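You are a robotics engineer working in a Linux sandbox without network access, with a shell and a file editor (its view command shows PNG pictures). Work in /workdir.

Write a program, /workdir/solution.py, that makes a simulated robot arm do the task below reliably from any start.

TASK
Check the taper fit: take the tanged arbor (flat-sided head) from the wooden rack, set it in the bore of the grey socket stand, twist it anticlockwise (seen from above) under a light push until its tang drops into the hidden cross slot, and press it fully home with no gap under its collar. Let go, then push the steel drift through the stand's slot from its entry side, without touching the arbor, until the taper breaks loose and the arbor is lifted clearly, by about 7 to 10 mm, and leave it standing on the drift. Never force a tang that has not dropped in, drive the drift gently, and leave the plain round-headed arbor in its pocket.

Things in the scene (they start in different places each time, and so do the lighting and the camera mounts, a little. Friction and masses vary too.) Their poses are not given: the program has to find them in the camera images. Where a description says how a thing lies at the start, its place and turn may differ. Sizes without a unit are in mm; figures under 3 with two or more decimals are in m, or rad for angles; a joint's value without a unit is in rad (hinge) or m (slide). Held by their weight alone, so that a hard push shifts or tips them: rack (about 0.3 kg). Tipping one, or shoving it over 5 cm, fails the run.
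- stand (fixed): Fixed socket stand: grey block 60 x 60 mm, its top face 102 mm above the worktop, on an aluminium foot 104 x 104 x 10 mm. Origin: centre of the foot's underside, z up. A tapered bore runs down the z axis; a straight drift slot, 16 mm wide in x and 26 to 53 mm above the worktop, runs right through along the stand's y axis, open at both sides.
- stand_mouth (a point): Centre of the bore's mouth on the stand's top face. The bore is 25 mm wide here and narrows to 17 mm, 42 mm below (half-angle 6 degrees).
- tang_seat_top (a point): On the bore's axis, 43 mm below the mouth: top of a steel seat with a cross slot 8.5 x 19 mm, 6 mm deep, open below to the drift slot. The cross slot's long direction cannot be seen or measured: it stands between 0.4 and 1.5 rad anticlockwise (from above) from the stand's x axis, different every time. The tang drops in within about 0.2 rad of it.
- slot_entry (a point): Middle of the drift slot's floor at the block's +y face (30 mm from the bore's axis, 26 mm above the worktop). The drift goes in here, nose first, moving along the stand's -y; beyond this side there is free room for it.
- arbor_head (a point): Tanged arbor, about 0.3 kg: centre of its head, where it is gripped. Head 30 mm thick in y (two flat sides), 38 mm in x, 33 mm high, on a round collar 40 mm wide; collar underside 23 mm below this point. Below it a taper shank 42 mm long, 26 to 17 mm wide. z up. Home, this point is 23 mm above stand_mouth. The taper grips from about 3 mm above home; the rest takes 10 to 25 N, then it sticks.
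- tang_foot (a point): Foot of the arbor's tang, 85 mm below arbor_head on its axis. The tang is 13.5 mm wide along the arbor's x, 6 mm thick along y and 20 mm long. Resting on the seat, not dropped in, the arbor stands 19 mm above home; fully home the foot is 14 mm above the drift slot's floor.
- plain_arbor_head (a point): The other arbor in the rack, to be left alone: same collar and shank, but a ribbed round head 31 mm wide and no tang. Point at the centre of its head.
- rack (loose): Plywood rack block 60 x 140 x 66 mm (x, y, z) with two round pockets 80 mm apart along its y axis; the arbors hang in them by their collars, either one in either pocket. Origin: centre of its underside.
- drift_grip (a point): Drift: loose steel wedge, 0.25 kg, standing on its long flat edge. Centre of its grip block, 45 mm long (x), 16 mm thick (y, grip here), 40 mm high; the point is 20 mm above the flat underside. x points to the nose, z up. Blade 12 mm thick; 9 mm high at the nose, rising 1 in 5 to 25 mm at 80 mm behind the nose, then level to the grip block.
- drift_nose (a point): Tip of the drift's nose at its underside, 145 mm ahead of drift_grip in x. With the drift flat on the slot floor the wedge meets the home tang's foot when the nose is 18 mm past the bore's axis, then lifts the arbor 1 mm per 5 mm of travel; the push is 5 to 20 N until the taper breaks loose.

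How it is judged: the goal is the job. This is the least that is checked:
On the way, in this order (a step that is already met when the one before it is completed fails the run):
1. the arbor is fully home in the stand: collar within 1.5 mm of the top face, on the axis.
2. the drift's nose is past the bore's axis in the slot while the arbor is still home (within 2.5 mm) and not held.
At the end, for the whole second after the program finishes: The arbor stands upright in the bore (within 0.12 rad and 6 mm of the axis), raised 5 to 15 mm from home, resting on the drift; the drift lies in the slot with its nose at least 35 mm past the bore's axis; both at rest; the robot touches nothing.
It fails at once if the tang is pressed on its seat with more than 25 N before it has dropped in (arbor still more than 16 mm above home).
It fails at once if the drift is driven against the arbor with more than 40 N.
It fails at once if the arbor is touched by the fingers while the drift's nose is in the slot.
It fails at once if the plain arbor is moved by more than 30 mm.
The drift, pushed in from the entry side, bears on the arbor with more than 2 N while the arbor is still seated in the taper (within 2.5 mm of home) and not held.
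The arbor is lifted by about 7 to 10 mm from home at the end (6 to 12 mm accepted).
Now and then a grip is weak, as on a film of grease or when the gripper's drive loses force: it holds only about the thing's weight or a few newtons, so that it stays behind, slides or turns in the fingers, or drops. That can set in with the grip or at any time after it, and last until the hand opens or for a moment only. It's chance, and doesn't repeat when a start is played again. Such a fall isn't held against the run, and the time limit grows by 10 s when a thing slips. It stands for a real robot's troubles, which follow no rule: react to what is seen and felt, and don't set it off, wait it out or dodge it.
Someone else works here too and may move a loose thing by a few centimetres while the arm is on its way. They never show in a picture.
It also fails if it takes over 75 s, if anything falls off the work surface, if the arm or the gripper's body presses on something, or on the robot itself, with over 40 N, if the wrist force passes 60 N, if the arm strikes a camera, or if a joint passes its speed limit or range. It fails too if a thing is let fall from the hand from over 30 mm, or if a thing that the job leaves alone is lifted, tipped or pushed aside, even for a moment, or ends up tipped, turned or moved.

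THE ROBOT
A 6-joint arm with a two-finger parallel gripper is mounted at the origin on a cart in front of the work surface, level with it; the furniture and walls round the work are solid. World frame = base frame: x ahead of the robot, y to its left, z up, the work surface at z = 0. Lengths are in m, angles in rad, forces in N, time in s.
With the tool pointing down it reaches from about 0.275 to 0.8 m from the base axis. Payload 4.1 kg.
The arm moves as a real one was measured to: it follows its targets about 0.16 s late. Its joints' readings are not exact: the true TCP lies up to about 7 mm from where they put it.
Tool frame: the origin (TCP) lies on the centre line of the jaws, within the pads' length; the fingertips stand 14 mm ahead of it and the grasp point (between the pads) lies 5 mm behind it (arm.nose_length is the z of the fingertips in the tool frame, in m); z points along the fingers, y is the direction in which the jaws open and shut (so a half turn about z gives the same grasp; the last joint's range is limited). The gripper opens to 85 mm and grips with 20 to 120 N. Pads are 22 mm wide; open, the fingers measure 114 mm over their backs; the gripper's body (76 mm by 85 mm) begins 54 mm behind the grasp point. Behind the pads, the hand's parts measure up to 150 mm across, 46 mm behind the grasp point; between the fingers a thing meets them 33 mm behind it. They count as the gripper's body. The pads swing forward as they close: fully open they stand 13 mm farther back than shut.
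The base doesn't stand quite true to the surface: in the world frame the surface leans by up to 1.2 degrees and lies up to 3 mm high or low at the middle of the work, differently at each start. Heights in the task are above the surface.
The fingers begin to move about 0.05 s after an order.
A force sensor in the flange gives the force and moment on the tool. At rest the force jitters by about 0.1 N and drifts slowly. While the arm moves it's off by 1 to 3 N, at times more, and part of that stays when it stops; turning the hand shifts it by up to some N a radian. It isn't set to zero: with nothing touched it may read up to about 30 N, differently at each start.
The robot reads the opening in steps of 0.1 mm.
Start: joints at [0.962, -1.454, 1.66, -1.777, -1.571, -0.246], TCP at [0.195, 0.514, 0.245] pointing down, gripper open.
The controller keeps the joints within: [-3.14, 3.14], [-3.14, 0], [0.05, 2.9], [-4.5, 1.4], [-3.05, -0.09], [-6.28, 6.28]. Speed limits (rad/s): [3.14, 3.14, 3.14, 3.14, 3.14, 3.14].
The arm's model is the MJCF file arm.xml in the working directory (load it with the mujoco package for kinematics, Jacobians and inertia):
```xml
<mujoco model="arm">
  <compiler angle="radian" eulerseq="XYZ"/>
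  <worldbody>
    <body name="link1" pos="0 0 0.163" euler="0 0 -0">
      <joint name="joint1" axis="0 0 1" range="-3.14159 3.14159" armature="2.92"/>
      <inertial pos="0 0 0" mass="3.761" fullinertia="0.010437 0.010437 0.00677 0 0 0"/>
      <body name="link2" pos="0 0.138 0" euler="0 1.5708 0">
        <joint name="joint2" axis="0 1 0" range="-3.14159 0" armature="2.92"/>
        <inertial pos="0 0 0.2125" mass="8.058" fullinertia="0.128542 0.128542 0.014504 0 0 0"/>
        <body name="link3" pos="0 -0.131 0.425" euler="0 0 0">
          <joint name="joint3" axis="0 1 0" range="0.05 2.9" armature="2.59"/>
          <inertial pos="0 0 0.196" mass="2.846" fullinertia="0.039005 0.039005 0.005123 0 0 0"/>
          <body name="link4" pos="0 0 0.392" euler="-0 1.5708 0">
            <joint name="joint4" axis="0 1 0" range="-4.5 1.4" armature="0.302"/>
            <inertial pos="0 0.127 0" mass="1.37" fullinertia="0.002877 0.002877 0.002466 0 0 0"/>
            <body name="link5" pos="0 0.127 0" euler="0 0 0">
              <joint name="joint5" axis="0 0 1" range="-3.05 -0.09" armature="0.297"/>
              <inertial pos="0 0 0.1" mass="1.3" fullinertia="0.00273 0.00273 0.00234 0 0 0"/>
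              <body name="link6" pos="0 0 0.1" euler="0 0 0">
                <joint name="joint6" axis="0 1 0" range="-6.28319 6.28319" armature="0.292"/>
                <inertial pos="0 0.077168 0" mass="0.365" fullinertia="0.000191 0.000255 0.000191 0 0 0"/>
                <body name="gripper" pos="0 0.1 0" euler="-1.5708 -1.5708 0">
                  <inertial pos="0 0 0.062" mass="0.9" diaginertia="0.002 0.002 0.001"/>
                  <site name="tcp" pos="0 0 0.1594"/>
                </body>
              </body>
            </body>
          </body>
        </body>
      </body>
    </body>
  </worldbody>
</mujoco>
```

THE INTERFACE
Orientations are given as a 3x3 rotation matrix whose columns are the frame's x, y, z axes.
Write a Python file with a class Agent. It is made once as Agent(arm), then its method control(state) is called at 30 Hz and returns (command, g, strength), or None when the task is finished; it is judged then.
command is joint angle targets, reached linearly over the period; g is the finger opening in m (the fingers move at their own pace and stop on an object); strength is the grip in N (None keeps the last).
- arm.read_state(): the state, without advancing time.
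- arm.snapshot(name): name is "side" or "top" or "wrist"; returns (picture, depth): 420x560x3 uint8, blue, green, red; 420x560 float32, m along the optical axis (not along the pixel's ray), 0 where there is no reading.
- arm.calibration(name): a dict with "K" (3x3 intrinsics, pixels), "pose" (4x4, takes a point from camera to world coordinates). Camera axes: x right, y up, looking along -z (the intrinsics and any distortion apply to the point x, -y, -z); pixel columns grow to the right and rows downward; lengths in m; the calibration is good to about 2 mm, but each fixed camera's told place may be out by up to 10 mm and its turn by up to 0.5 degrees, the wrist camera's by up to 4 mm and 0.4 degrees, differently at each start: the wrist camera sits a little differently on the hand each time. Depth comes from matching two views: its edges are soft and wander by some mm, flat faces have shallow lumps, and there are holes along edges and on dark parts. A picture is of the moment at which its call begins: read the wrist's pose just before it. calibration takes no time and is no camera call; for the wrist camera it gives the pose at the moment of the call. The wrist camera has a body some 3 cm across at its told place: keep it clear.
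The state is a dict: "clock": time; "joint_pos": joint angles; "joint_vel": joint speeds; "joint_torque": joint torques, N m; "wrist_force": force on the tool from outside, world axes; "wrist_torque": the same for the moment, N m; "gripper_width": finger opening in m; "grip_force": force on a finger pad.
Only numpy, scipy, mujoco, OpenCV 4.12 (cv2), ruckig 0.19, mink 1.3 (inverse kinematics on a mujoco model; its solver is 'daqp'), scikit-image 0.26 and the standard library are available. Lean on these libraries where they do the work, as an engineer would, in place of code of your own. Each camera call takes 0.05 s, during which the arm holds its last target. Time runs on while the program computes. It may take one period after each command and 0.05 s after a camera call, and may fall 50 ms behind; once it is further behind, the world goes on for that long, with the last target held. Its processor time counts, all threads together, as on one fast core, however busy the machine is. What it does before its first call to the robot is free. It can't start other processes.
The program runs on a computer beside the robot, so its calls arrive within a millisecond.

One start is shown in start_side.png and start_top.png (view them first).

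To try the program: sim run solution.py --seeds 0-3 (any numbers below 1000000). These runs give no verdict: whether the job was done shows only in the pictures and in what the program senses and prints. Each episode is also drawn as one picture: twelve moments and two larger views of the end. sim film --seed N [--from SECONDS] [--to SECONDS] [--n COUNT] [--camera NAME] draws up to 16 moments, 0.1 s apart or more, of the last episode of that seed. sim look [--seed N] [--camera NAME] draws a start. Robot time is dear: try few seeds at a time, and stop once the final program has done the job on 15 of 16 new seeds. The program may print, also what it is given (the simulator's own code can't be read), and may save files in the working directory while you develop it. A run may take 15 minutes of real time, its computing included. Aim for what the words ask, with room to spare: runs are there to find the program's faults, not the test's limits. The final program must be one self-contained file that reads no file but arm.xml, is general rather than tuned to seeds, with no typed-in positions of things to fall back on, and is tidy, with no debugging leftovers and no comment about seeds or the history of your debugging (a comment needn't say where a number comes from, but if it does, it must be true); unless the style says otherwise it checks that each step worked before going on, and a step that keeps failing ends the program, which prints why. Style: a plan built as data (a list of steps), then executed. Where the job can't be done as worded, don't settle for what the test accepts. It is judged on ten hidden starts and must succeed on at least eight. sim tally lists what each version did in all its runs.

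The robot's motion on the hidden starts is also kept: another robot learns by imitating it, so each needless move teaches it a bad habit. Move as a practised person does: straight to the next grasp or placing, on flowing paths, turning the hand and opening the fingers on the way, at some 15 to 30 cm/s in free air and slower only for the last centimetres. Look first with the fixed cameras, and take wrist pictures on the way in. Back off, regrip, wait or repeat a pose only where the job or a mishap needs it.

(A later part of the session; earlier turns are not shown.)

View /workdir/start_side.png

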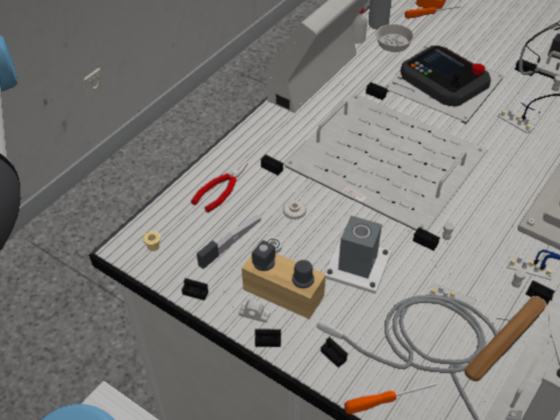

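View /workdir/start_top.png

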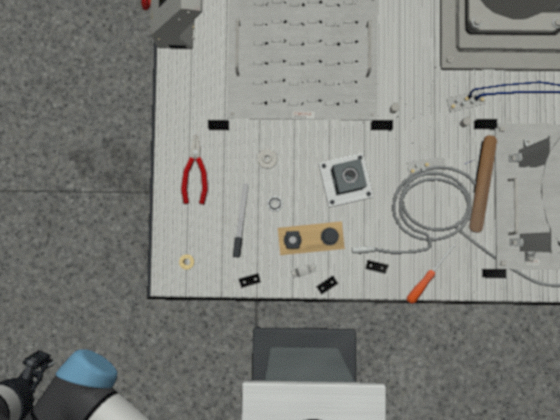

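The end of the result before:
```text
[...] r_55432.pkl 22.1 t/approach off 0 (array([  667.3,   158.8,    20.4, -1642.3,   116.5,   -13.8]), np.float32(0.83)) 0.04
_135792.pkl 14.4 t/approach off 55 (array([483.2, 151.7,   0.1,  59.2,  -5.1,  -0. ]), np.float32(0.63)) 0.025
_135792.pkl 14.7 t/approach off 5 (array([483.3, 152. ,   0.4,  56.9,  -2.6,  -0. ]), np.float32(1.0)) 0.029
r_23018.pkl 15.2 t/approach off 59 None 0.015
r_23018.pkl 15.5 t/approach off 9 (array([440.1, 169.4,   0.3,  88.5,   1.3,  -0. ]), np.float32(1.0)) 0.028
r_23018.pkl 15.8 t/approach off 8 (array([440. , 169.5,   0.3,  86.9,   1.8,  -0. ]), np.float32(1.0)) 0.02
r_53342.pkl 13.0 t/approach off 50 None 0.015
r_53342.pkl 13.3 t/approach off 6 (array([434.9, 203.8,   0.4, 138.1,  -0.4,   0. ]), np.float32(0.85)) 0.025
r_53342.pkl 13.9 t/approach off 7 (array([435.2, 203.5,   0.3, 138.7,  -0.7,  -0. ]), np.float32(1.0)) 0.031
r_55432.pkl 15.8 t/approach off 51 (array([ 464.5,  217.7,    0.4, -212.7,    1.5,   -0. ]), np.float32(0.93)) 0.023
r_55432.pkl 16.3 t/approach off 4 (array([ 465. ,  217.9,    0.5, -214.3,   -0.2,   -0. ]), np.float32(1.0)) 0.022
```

```bash
cd /workdir && cat -n solution.py | sed -n 1,480p
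```

```bash
cd /workdir && cat -n solution.py | sed -n 480,1000p
```

```bash
cd /workdir && cat dev/mk.py dev/show.py dev/last.py; sim tally
```

```text
     1	"""Taper-fit check: seat the tanged arbor in the stand, then break it loose with the drift.
     2	
     3	The job is the list PLAN at the end of this file. Each step is a generator that yields once per
     4	control period, checks its own result and raises Mishap if it did not work.
     5	Lengths are in metres, except in the shape tables, which are in millimetres.
     6	"""
     7	from collections import Counter, deque, namedtuple
     8	from itertools import product
     9	
    10	import numpy as np
    11	import cv2
    12	import mink
    13	import mujoco
    14	import ruckig
    15	from scipy.spatial.transform import Rotation
    16	
    17	cv2.setNumThreads(1)
    18	
    19	MM = 1e-3
    20	DT = 1 / 30
    21	inv = np.linalg.inv
    22	
    23	# Heights of the stand above the worktop, and of the arbor's head centre.
    24	STAND_TOP = 102 * MM
    25	SLOT_FLOOR = 26 * MM
    26	HEAD_IN_RACK = 89 * MM
    27	HEAD_HOME = STAND_TOP + 23 * MM
    28	HEAD_ON_SEAT = HEAD_HOME + 19 * MM
    29	TANG_REACH = 85 * MM
    30	TWIST_FROM, TWIST_TO = 0.1, 1.7
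    31	PRESS = 38  # N
    32	
    33	# The drift: its frame is on its underside, below the centre of the grip block.
    34	NOSE = 145 * MM
    35	NOSE_AT_TANG = 18 * MM
    36	NOSE_BALANCED = 50 * MM  # from here on the arbor's weight holds the drift's tail up
    37	WEDGE = 5
    38	LIFT = 8.5 * MM
    39	WEDGE_GIVE = 1.1 * MM  # the arbor ends this much lower than the wedge's shape says
    40	
    41	
    42	class Mishap(Exception):
    43	    """A step did not work; `resume` names the step to go on from (None: the job is lost)."""
    44	
    45	    def __init__(self, why, resume=None):
    46	        super().__init__(why)
    47	        self.resume = resume
    48	
    49	
    50	# ---------------------------------------------------------------------------------- geometry
    51	
    52	def poses(coords):
    53	    """Rows of (x, y, z, yaw, pitch, roll) as 4x4 matrices."""
    54	    coords = np.asarray(coords, float)
    55	    T = np.zeros(coords.shape[:-1] + (4, 4))
    56	    T[..., :3, :3] = Rotation.from_euler("ZYX", coords[..., 3:]).as_matrix()
    57	    T[..., :3, 3] = coords[..., :3]
    58	    T[..., 3, 3] = 1
    59	    return T
    60	
    61	
    62	def pose(x=0, y=0, z=0, yaw=0, pitch=0, roll=0):
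    63	    return poses([x, y, z, yaw, pitch, roll])
    64	
    65	
    66	def grid(x=(0,), y=(0,), z=(0,), yaw=(0,), pitch=(0,), roll=(0,)):
    67	    return poses(list(product(x, y, z, yaw, pitch, roll)))
    68	
    69	
    70	def span(half, count):
    71	    return np.linspace(-half, half, count)
    72	
    73	
    74	def wrap(angle, period=2 * np.pi):
    75	    return (angle + period / 2) % period - period / 2
    76	
    77	
    78	def coords(T, near_yaw=0.0):
    79	    c = np.r_[T[:3, 3], Rotation.from_matrix(T[:3, :3]).as_euler("ZYX")]
    80	    c[3] = near_yaw + wrap(c[3] - near_yaw)
    81	    return c
    82	
    83	
    84	def carry(T, points):
    85	    """Points (n, 3) through one transform or a stack of them."""
    86	    return points @ np.swapaxes(T[..., :3, :3], -1, -2) + T[..., None, :3, 3]
    87	
    88	
    89	def unit(v):
    90	    return v / np.linalg.norm(v, axis=-1, keepdims=True)
    91	
    92	
    93	# Tool poses in the frames of the things. The hand leans back over the drift, which keeps the
    94	# wrist camera clear of the arbor and lets it see the nose.
    95	ARBOR_GRASP = pose(roll=np.pi)
    96	DRIFT_GRASP = pose(x=6 * MM, z=23 * MM, pitch=-0.65, roll=np.pi)
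    97	
    98	
    99	# ------------------------------------------------------------------------------------ shapes
   100	# An edge sample is (point, tangent, direction across, +1 if that side is the brighter or 0 if
   101	# unknown); a face sample is (point, normal). `solid` points lie on a thing's upper surfaces and
   102	# `air` points in the free space beside it; each `dark` point looks darker than its `light` one.
   103	
   104	Shape = namedtuple("Shape", "edges faces solid air dark light",
   105	                   defaults=[None, np.empty((0, 6)), None, None, None, None])
   106	
   107	
   108	def line(a, b, count, across, brighter=0, trim=0.1):
   109	    a, b = np.array(a, float), np.array(b, float)
   110	    points = a + np.linspace(trim, 1 - trim, count)[:, None] * (b - a)
   111	    return np.c_[points * MM, np.tile(np.r_[unit(b - a), across, brighter], (count, 1))]
   112	
   113	
   114	def bright_disc(radius, z, count):
   115	    angle = np.arange(count) * 2 * np.pi / count
   116	    c, s, o = np.cos(angle), np.sin(angle), np.zeros(count)
   117	    return np.c_[radius * MM * c, radius * MM * s, o + z * MM, -s, c, o, -c, -s, o, o + 1]
   118	
   119	
   120	def dots(xs, ys, zs):
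   121	    return np.array(list(product(xs, ys, zs)), float) * MM
   122	
   123	
   124	def facing(points, normal=(0, 0, 1)):
   125	    return np.c_[points, np.tile(unit(np.array(normal, float)), (len(points), 1))]
   126	
   127	
   128	def pad_shape(width):
   129	    """The grey side strips of the two pads in the tool frame, with the jaws wide open."""
   130	    x, tip, heel = 10.8, -1.3, -34.8
   131	    edges = []
   132	    for s in (-1, 1):
   133	        inner, outer = s * (width / MM / 2 + 1.8), s * (width / MM / 2 + 6.45)
   134	        edges += [line((x, inner, tip), (x, inner, heel), 12, (0, s, 0), 1),
   135	                  line((x, outer, tip - 15), (x, outer, heel), 8, (0, -s, 0), 1),
   136	                  line((x, inner, heel), (x, outer, heel), 6, (0, 0, -1), 1, 0.25),
   137	                  line((x, inner, tip), (x, outer, tip), 6, (0, 0, -1), 0, 0.2)]
   138	    return Shape(np.vstack(edges))
   139	
   140	
   141	def stand_shape(eye):
   142	    """The stand, with the edges of its block that show from the point `eye` in its frame."""
   143	    edges, faces = [], [facing(dots((-22, 22), (-22, -8, 8, 22), (102,)))]
   144	    turns = [pose(yaw=k * np.pi / 2)[:3, :3] for k in range(4)]
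   145	    shows = [R[:, 0] @ eye > 33 * MM for R in turns]
   146	    for k, R in enumerate(turns):
   147	        edges.append(line(R @ (30, -30, 102), R @ (30, 30, 102), 14, R[:, 0]))
   148	        if R[:, 0] @ eye > 45 * MM:
   149	            edges.append(line(R @ (30, -30, 10), R @ (30, 30, 10), 12, R[:, 0], 1))
   150	            faces.append(facing(dots((38, 45), (-26, -20, 20, 26), (10,)) @ R.T))
   151	        if shows[k] != shows[(k + 1) % 4]:
   152	            outward = R[:, 1] if shows[k] else R[:, 0]
   153	            edges.append(line(R @ (30, 30, 10), R @ (30, 30, 102), 16, outward, 1, 0.03))
   154	    return Shape(np.vstack(edges), np.vstack(faces))
   155	
   156	
   157	STAND = Shape(
   158	    solid=np.vstack([dots((-24, 24), (-24, -8, 8, 24), (102,)), dots((-8, 8), (-24, 24), (102,)),
   159	                     dots((-44, 44), (-25, 25), (10,)), dots((-25, 25), (-44, 44), (10,))]),
   160	    air=np.vstack([dots((-37, 37), (-24, 0, 24), (96,)), dots((-24, 0, 24), (-37, 37), (96,))]),
   161	    dark=np.tile(dots((-42, 42), (-42, 42), (12,)), (2, 1)),
   162	    light=np.vstack([dots((-43, 43), (-30, 30), (10,)), dots((-30, 30), (-43, 43), (10,))]))
   163	
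   164	RACK = Shape(
   165	    solid=np.vstack([dots((-23, 23), (-63, -15, 0, 15, 63), (66,)), dots((0,), (0,), (66,)),
   166	                     dots((-6, 6), (-46, -34, 34, 46), (104,))]),
   167	    air=np.vstack([dots((-39, 39), (-60, -20, 20, 60), (55,)), dots((-20, 20), (-79, 79), (55,))]),
   168	    dark=dots((-11, 11), (-49, -31, 31, 49), (104,)),
   169	    light=dots((-24, 24), (-62, -14, 14, 62), (66,)))
   170	
   171	STUD = bright_disc(7.35, 20.5, 24)
   172	FLATS = np.vstack([line((-19, 14.3 * s, 16), (19, 14.3 * s, 16), 8, (0, s, 0), 0, 0.2) for s in (-1, 1)])
   173	ARBOR = Shape(
   174	    solid=np.vstack([dots((-15, 15), (-11, 0, 11), (17,)), dots((-3, 3), (-3, 3), (20.5,))]),
   175	    air=np.vstack([dots((-22, 22), (-10, 10), (14,)), dots((-14, 0, 14), (-18, 18), (14,))]),
   176	    dark=dots((-9, 9), (-8, 8), (17,)),
   177	    light=dots((-2, 2), (-2, 2), (20.5,)),
   178	    edges=np.vstack([STUD, FLATS]),
   179	    faces=facing(np.vstack([dots((-3, 0, 3), (-3, 0, 3), (20.5,)),
   180	                            dots((-14, -13, -12, 12, 13, 14), range(-10, 11), (17,))])))
   181	HELD_ARBOR = ARBOR._replace(edges=STUD, air=dots((-22, 23), (-6, 6), (14,)))
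   182	
   183	
   184	def blade_top(xs, ys=(0,)):
   185	    return np.array([(x, y, min(25, 9 + (145 - x) / WEDGE)) for x in xs for y in ys]) * MM
   186	
   187	
   188	def drift_shape(eye=(0, 0, 1), shown=np.inf):
   189	    """The drift seen from the point `eye` in its frame, up to `shown` ahead of its grip."""
   190	    edges = [line((145, -6, 9), (145, 6, 9), 6, (1, 0, 0), 0, 0.2)]
   191	    for s in (-1, 1):
   192	        side_shows = s * eye[1] > 9 * MM
   193	        edges += [line((65, 6 * s, 25), (145, 6 * s, 9), 16, (0, -s, 0), side_shows, 0.04),
   194	                  line((30, 6 * s, 25), (65, 6 * s, 25), 8, (0, -s, 0), side_shows),
   195	                  line((22.1 * s, -8, 39), (22.1 * s, 8, 39), 6, (s, 0, 0), 1, 0.3)]
   196	    shape = Shape(
   197	        edges=np.vstack(edges),
   198	        faces=np.vstack([facing(blade_top(range(72, 140, 6)), (1, 0, WEDGE)),
   199	                         facing(blade_top(range(36, 62, 5))),
   200	                         facing(dots(range(-14, 15, 7), (0,), (40,)))]),
   201	        solid=np.vstack([dots((-17, -8, 0, 8, 17), (-3, 3), (40,)),
   202	                         blade_top(range(35, 140, 17), (-2.5, 2.5))]),
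   203	        air=np.vstack([dots((-12, 12), (-17, 17), (28,)), dots((-31,), (0,), (28,)),
   204	                       dots((27, 32), (0,), (36,)), dots((45, 75, 105), (-15, 15), (12,))]),
   205	        dark=np.vstack([dots((-15, 20), (-3, 3), (40,)), dots((-20, 17), (0,), (40,))]),
   206	        light=np.vstack([dots((0,), (-24, 24), (0,)), dots((25,), (-2, 2), (40,)), dots((-26, 28), (0,), (40,))]))
   207	    return Shape(*(part[part[:, 0] < max(shown, 55 * MM)] for part in shape))
   208	
   209	
   210	# Ways a thing can slide and turn between flat pads, or settle when let go, in its own frame.
   211	ARBOR_SLIPS = grid(x=span(9 * MM, 7), z=np.arange(-27, 10, 3) * MM, pitch=span(0.3, 13))
   212	DRIFT_RESTS = grid(x=span(16 * MM, 9), y=span(4 * MM, 3), z=np.arange(-28, 21, 4) * MM, pitch=span(0.28, 15))
   213	DRIFT_SLIPS = (pose(z=27 * MM) @ grid(x=np.arange(-30, 13, 3) * MM, z=np.arange(-27, 7, 3) * MM,
   214	                                      pitch=np.arange(-0.27, 0.5, 0.03)) @ pose(z=-27 * MM))
   215	
   216	
   217	# ------------------------------------------------------------------------------------ vision
   218	
   219	class View:
   220	    """One picture with depth, and the camera's pose in the world when it was taken."""
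   221	
   222	    def __init__(self, picture, depth, K, camera, tool):
   223	        self.picture = picture.astype(np.float32)
   224	        self.shade = np.log(np.maximum(np.maximum(*self.picture.T[:2]), self.picture.T[2]).T + 15)
   225	        self.depth = cv2.medianBlur(depth, 3)
   226	        self.K, self.camera, self.tool = K, camera, tool
   227	
   228	    def project(self, points):
   229	        """Pixels of points given in the camera's frame."""
   230	        z = np.maximum(-points[..., 2], 1e-3)
   231	        return np.stack([self.K[0, 2] + self.K[0, 0] * points[..., 0] / z,
   232	                         self.K[1, 2] - self.K[1, 1] * points[..., 1] / z], -1)
   233	
   234	    @staticmethod
   235	    def sample(image, pixels, mode=cv2.INTER_LINEAR):
   236	        return cv2.remap(image, np.atleast_3d(pixels.astype(np.float32).T).T, None, mode)
   237	
   238	    def eye(self, T):
   239	        return (inv(T) @ self.camera)[:3, 3]
   240	
   241	    def contrast(self, T, light, dark):
   242	        """How much brighter the first points look than the second (log of the ratio)."""
   243	        light, dark = (self.probe(self.shade, T[None], p)[0].mean() for p in (light, dark))
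   244	        return light - dark
   245	
   246	    def cloud(self, frame, step):
   247	        """Measured points in the given frame, from every step-th pixel."""
   248	        d = self.depth[::step, ::step]
   249	        v, u = np.nonzero(d)
   250	        d = d[v, u]
   251	        rays = np.c_[(u * step - self.K[0, 2]) / self.K[0, 0],
   252	                     (self.K[1, 2] - v * step) / self.K[1, 1], -np.ones(len(d))]
   253	        return carry(inv(frame) @ self.camera, rays * d[:, None])
   254	
   255	    def worktop(self, guess, band):
   256	        """A frame whose xy plane is the worktop, close to the frame `guess`."""
   257	        p = self.cloud(guess, 6)
   258	        reach = np.hypot(p[:, 0], p[:, 1])
   259	        p = p[(abs(p[:, 2]) < 0.03) & (reach > 0.275) & (reach < 0.8)]
   260	        if len(p) < 300:
   261	            return guess
   262	        counts, levels = np.histogram(p[:, 2], 30)
   263	        A = np.c_[p[:, :2], np.ones(len(p))]
   264	        plane = np.array([0, 0, levels[np.argmax(counts)] + 1 * MM])
   265	        for tolerance in np.linspace(2 * band + 2 * MM, band, 6):
   266	            near = abs(p[:, 2] - A @ plane) < tolerance
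   267	            plane = np.linalg.lstsq(A[near], p[near, 2], rcond=None)[0]
   268	        return guess @ pose(z=plane[2], pitch=-plane[0], roll=plane[1])
   269	
   270	    def probe(self, image, candidates, points, mode=cv2.INTER_NEAREST):
   271	        """The image's values at the points, and the points' depths, for each candidate pose."""
   272	        P = (self.K * (1, -1, -1)) @ inv(self.camera)[:3]
   273	        rows = (P @ candidates).astype(np.float32).swapaxes(0, 1)
   274	        u, v, z = rows @ np.vstack([points.T, np.ones(len(points))]).astype(np.float32)
   275	        return cv2.remap(image, u / z, v / z, mode), z
   276	
   277	    def scores(self, shape, candidates, tolerance):
   278	        """How well each candidate pose explains the view, from 0 to 1."""
   279	        n, points, scores = len(shape.solid), np.vstack([shape.solid, shape.air]), []
   280	        for batch in np.array_split(candidates, 1 + len(candidates) // 1000):
   281	            d, z = self.probe(self.depth, batch, points)
   282	            agree = np.hstack([1 / (1 + np.square(np.square((d - z)[:, :n] / tolerance))), (d > z)[:, n:]])
   283	            agree[d == 0] = 0.4
   284	            light, dark = (self.probe(self.shade, batch, p, cv2.INTER_LINEAR)[0]
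   285	                           for p in (shape.light, shape.dark))
   286	            contrast = np.clip((light - dark) / 0.4, 0, 1)
   287	            scores.append(0.5 * agree[:, :n].mean(1) + 0.25 * agree[:, n:].mean(1)
   288	                          + 0.25 * contrast.mean(1))
   289	        return np.concatenate(scores)
   290	
   291	    def match(self, shape, candidates, tolerance):
   292	        """The best of the candidate poses, and its score."""
   293	        scores = self.scores(shape, candidates, tolerance)
   294	        return candidates[np.argmax(scores)], scores.max()
   295	
   296	    def find(self, shape, bench, top, yaws, tolerance, near=None, radius=0.07, origin=0.0):
   297	        """Search for an upright thing whose top is at the height `top` above the bench."""
   298	        p = self.cloud(bench, 3)
   299	        reach = np.hypot(p[:, 0], p[:, 1])
   300	        keep = (abs(p[:, 2] - top) < 1.5 * tolerance) & (reach > 0.275) & (reach < 0.8)
   301	        if near is not None:
   302	            keep &= np.linalg.norm(p[:, :2] - (inv(bench) @ near)[:2, 3], axis=1) < radius
   303	        if not keep.any():
   304	            return None, 0.0
   305	        size = tolerance / 1.5
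   306	        cells = np.unique(np.round(p[keep, :2] / size), axis=0) * size
   307	        turned = bench @ grid(z=(origin,), yaw=yaws)
   308	        best, score = np.empty((len(cells), 4, 4)), np.empty(len(cells))
   309	        for batch in np.array_split(np.arange(len(cells)), 1 + len(cells) // 100):
   310	            candidates = np.tile(turned, (len(batch), 1, 1, 1))
   311	            candidates[..., :3, 3] += (cells[batch] @ bench[:3, :2].T)[:, None]
   312	            scores = self.scores(shape, candidates.reshape(-1, 4, 4), tolerance).reshape(len(batch), -1)
   313	            best[batch], score[batch] = candidates[np.arange(len(batch)), scores.argmax(1)], scores.max(1)
   314	        shift, found = span(1.4 * tolerance, 9), []
   315	        nearby = grid(shift, shift, yaw=span(yaws[1] - yaws[0], 9))
   316	        for _ in range(4):
   317	            peak = np.argmax(score)
   318	            found.append(self.match(shape, best[peak] @ nearby, tolerance))
   319	            score[np.linalg.norm(cells - cells[peak], axis=1) < 2 * tolerance] = 0
   320	        return max(found, key=lambda result: result[1])
   321	
   322	    def _edge_rows(self, T, edges, reach):
   323	        """For each edge sample: pixels to the nearest strong edge, and their gradient."""
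   324	        p = carry(T, edges[:, :3])
   325	        u = self.project(p)
   326	        J = np.stack([(self.project(p + 1e-4 * axis) - u) / 1e-4 for axis in T[:3, :3].T], -1)
   327	        along = unit(np.einsum("nij,nj->ni", J, edges[:, 3:6]))
   328	        normal = along[:, ::-1] * (-1, 1)
   329	        normal *= np.sign(np.einsum("ni,nij,nj->n", normal, J, edges[:, 6:9]))[:, None]
   330	        steps = np.arange(-reach - 1, reach + 1.1, 0.5)
   331	        track = u[:, None] + steps[:, None] * normal[:, None]
   332	        profile = sum(self.sample(self.picture, track + k * along[:, None], cv2.INTER_CUBIC)
   333	                      for k in (-1, 0, 1)) / 3
   334	        slope = profile[:, 2:] - profile[:, :-2]
   335	        slope = np.where(edges[:, 9:], slope.mean(2), np.sqrt(np.square(slope).mean(2)))
   336	        row, k = np.arange(len(u)), np.argmax(slope[:, 1:-1], 1) + 1
   337	        a, b, c = slope[row, k - 1], slope[row, k], slope[row, k + 1]
   338	        offset = steps[k + 1] + np.clip(0.25 * (a - c) / np.minimum(a - 2 * b + c, -1e-6), -0.5, 0.5)
   339	        inside = ((u > reach + 2) & (u < np.array(self.depth.shape[::-1]) - reach - 3)).all(1)
   340	        found = inside & (b > 2.5) & (b >= a) & (b >= c)
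   341	        return offset, np.einsum("ni,nij->nj", normal, J), found, inside
   342	
   343	    def _face_rows(self, T, faces, noise=1 * MM):
   344	        """For each face sample: the measured surface's offset in units of noise, and its gradient."""
   345	        p = carry(T, faces[:, :3])
   346	        d = self.sample(self.depth, self.project(p), cv2.INTER_NEAREST).ravel()
   347	        offset = np.einsum("ni,ni->n", p * (d / -p[:, 2] - 1)[:, None], faces[:, 3:] @ T[:3, :3].T)
   348	        return offset / noise, faces[:, 3:] / noise, d > 0
   349	
   350	    def refine(self, shape, T, freedom, reaches=(7, 4, 2, 2)):
   351	        """Fit a pose to the picture's edges and the depth of faces.
   352	
   353	        `freedom` is the expected error of T along and about its own axes. Returns the pose and
   354	        the share of the edge samples in the picture that agree with it.
   355	        """
   356	        T = inv(self.camera) @ T
   357	        points = np.vstack([shape.edges[:, :3], shape.faces[:, :3]])
   358	        prior, moved = np.diag(1 / np.square(freedom)), np.zeros(6)
   359	        for reach in reaches:
   360	            offset, gradient, found, inside = self._edge_rows(T, shape.edges, reach)
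   361	            if len(shape.faces):
   362	                offset, gradient, found = map(np.concatenate, zip(
   363	                    (offset, gradient, found), self._face_rows(T, shape.faces)))
   364	            J = np.c_[gradient, np.cross(points, gradient)]
   365	            x = np.zeros(6)
   366	            for scale in np.linspace(reach, max(reach / 4, 0.7), 5):
   367	                w = 4 * found / (1 + np.square((offset - J @ x) / scale)) ** 2
   368	                x = np.linalg.solve(J.T @ (w[:, None] * J) + prior, J.T @ (w * offset) - prior @ moved)
   369	            moved += x
   370	            T = T @ pose(*x[:3], *x[:2:-1])
   371	        agree = (found & (abs(offset - J @ x) < 0.8))[:len(inside)]
   372	        return self.camera @ T, agree.sum() / max(inside.sum(), len(inside) / 4)
   373	
   374	    def camera_from_pads(self, width):
   375	        """The wrist camera's true pose in the tool frame, and the fit's quality."""
   376	        shape = pad_shape(width)
   377	        candidates = self.tool @ grid(*[span(5 * MM, 11)] * 3)
   378	        grey = cv2.GaussianBlur(self.shade, (0, 0), 1.2)
   379	        ahead, behind = (self.probe(grey, candidates, shape.edges[:, :3] + s * shape.edges[:, 6:9],
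   380	                                    cv2.INTER_LINEAR)[0] for s in (0.7 * MM, -0.7 * MM))
   381	        contrast = np.where(shape.edges[:, 9], ahead - behind, abs(ahead - behind))
   382	        best = candidates[np.argmax(np.clip(contrast, -0.4, 0.4).sum(1))]
   383	        tool, quality = self.refine(shape, best, [4 * MM] * 3 + [0.003] * 3, (4, 2, 2))
   384	        return inv(tool) @ self.camera, quality
   385	
   386	
   387	# ------------------------------------------------------------------------------------ motion
   388	
   389	class Ramp:
   390	    """A jerk-limited trajectory of some coordinates, whose goal may change at any time."""
   391	
   392	    def __init__(self, start, acceleration):
   393	        n = len(start)
   394	        self.planner, self.output = ruckig.Ruckig(n, DT), ruckig.OutputParameter(n)
   395	        self.input = ruckig.InputParameter(n)
   396	        self.input.synchronization = ruckig.Synchronization.Phase
   397	        self.input.max_acceleration = acceleration
   398	        self.input.max_jerk = [7 * a for a in acceleration]
   399	        self.input.current_position = list(start)
   400	        self.aim(start, [1.0] * n)
   401	
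   402	    now = property(lambda self: np.array(self.input.current_position))
   403	    goal = property(lambda self: np.array(self.input.target_position))
   404	
   405	    def aim(self, goal, speed):
   406	        self.input.target_position, self.input.max_velocity = list(goal), list(speed)
   407	
   408	    def shift(self, by):
   409	        self.input.current_position = list(self.now + by)
   410	        self.input.target_position = list(self.goal + by)
   411	
   412	    def brake(self):
   413	        v, a = np.array(self.input.current_velocity), np.array(self.input.max_acceleration)
   414	        self.input.target_position = list(self.now + v * (abs(v) / (2 * a) + 0.1))
   415	
   416	    def halt(self, at):
   417	        self.input.current_position = self.input.target_position = list(at)
   418	        self.input.current_velocity = self.input.current_acceleration = [0.0] * len(at)
   419	
   420	    def advance(self):
   421	        self.planner.update(self.input, self.output)
   422	        self.output.pass_to_input(self.input)
   423	
   424	
   425	class Hand:
   426	    """Moves the frame of the thing that is, or is about to be, held.
   427	
   428	    Coordinates are (x, y, z, yaw, pitch, roll) in the bench frame, whose xy plane is the
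   429	    worktop. The height has its own ramp, so that lifts and descents blend with travel.
   430	    """
   431	    LEVEL = [0, 1, 3, 4, 5]
   432	
   433	    def __init__(self, model):
   434	        self.commanded, self.measured = mink.Configuration(model), mink.Configuration(model)
   435	        self.task = mink.FrameTask("tcp", "site", position_cost=1.0, orientation_cost=0.3)
   436	        self.limits = [mink.ConfigurationLimit(model),
   437	                       mink.VelocityLimit(model, {f"joint{i}": 2.5 for i in range(1, 7)})]
   438	        self.bench, self.grasp = np.eye(4), ARBOR_GRASP
   439	        self.opening, self.strength = 85 * MM, 60
   440	
   441	    def start(self, joints):
   442	        self.commanded.update(joints)
   443	        self.sense(joints)
   444	        c = coords(self.held)
   445	        self.level = Ramp(c[self.LEVEL], [0.8, 0.8, 4.0, 3.0, 3.0])
   446	        self.height = Ramp(c[2:3], [0.8])
   447	
   448	    def sense(self, joints):
   449	        self.measured.update(joints)
   450	        self.tool = self.measured.get_transform_frame_to_world("tcp", "site").as_matrix()
   451	
   452	    now = property(lambda self: np.insert(self.level.now, 2, self.height.now))
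   453	    goal = property(lambda self: np.insert(self.level.goal, 2, self.height.goal))
   454	    held = property(lambda self: self.tool @ inv(self.grasp))
   455	    actual = property(lambda self: self.on_bench(self.held))
   456	
   457	    def on_bench(self, T):
   458	        return coords(inv(self.bench) @ T, self.level.now[2])
   459	
   460	    def off_level(self):
   461	        """How far the hand still has to travel, with turns counted at a radius of 0.1 m."""
   462	        return np.linalg.norm((self.goal - self.actual)[self.LEVEL] * (1, 1, 0.1, 0.1, 0.1))
   463	
   464	    def off_height(self):
   465	        return abs(self.goal[2] - self.actual[2])
   466	
   467	    def rebase(self, bench=None, grasp=None):
   468	        """Describe the same tool pose by a new bench frame or a new grasp."""
   469	        before = self.now
   470	        tool = self.bench @ poses(before) @ self.grasp
   471	        self.bench = self.bench if bench is None else bench
   472	        self.grasp = self.grasp if grasp is None else grasp
   473	        self.nudge(self.on_bench(tool @ inv(self.grasp)) - before)
   474	
   475	    def travel(self, T, speed=0.28, turn=1.5):
   476	        """Head for the place and turn of the pose T; its height is ignored."""
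   477	        c = self.on_bench(T)
   478	        way = abs(c[:2] - self.now[:2]) + 1e-6
   479	        speed *= way.max() / np.linalg.norm(way)
   480	        self.level.aim(c[self.LEVEL], [speed, speed, turn, turn, turn])
```

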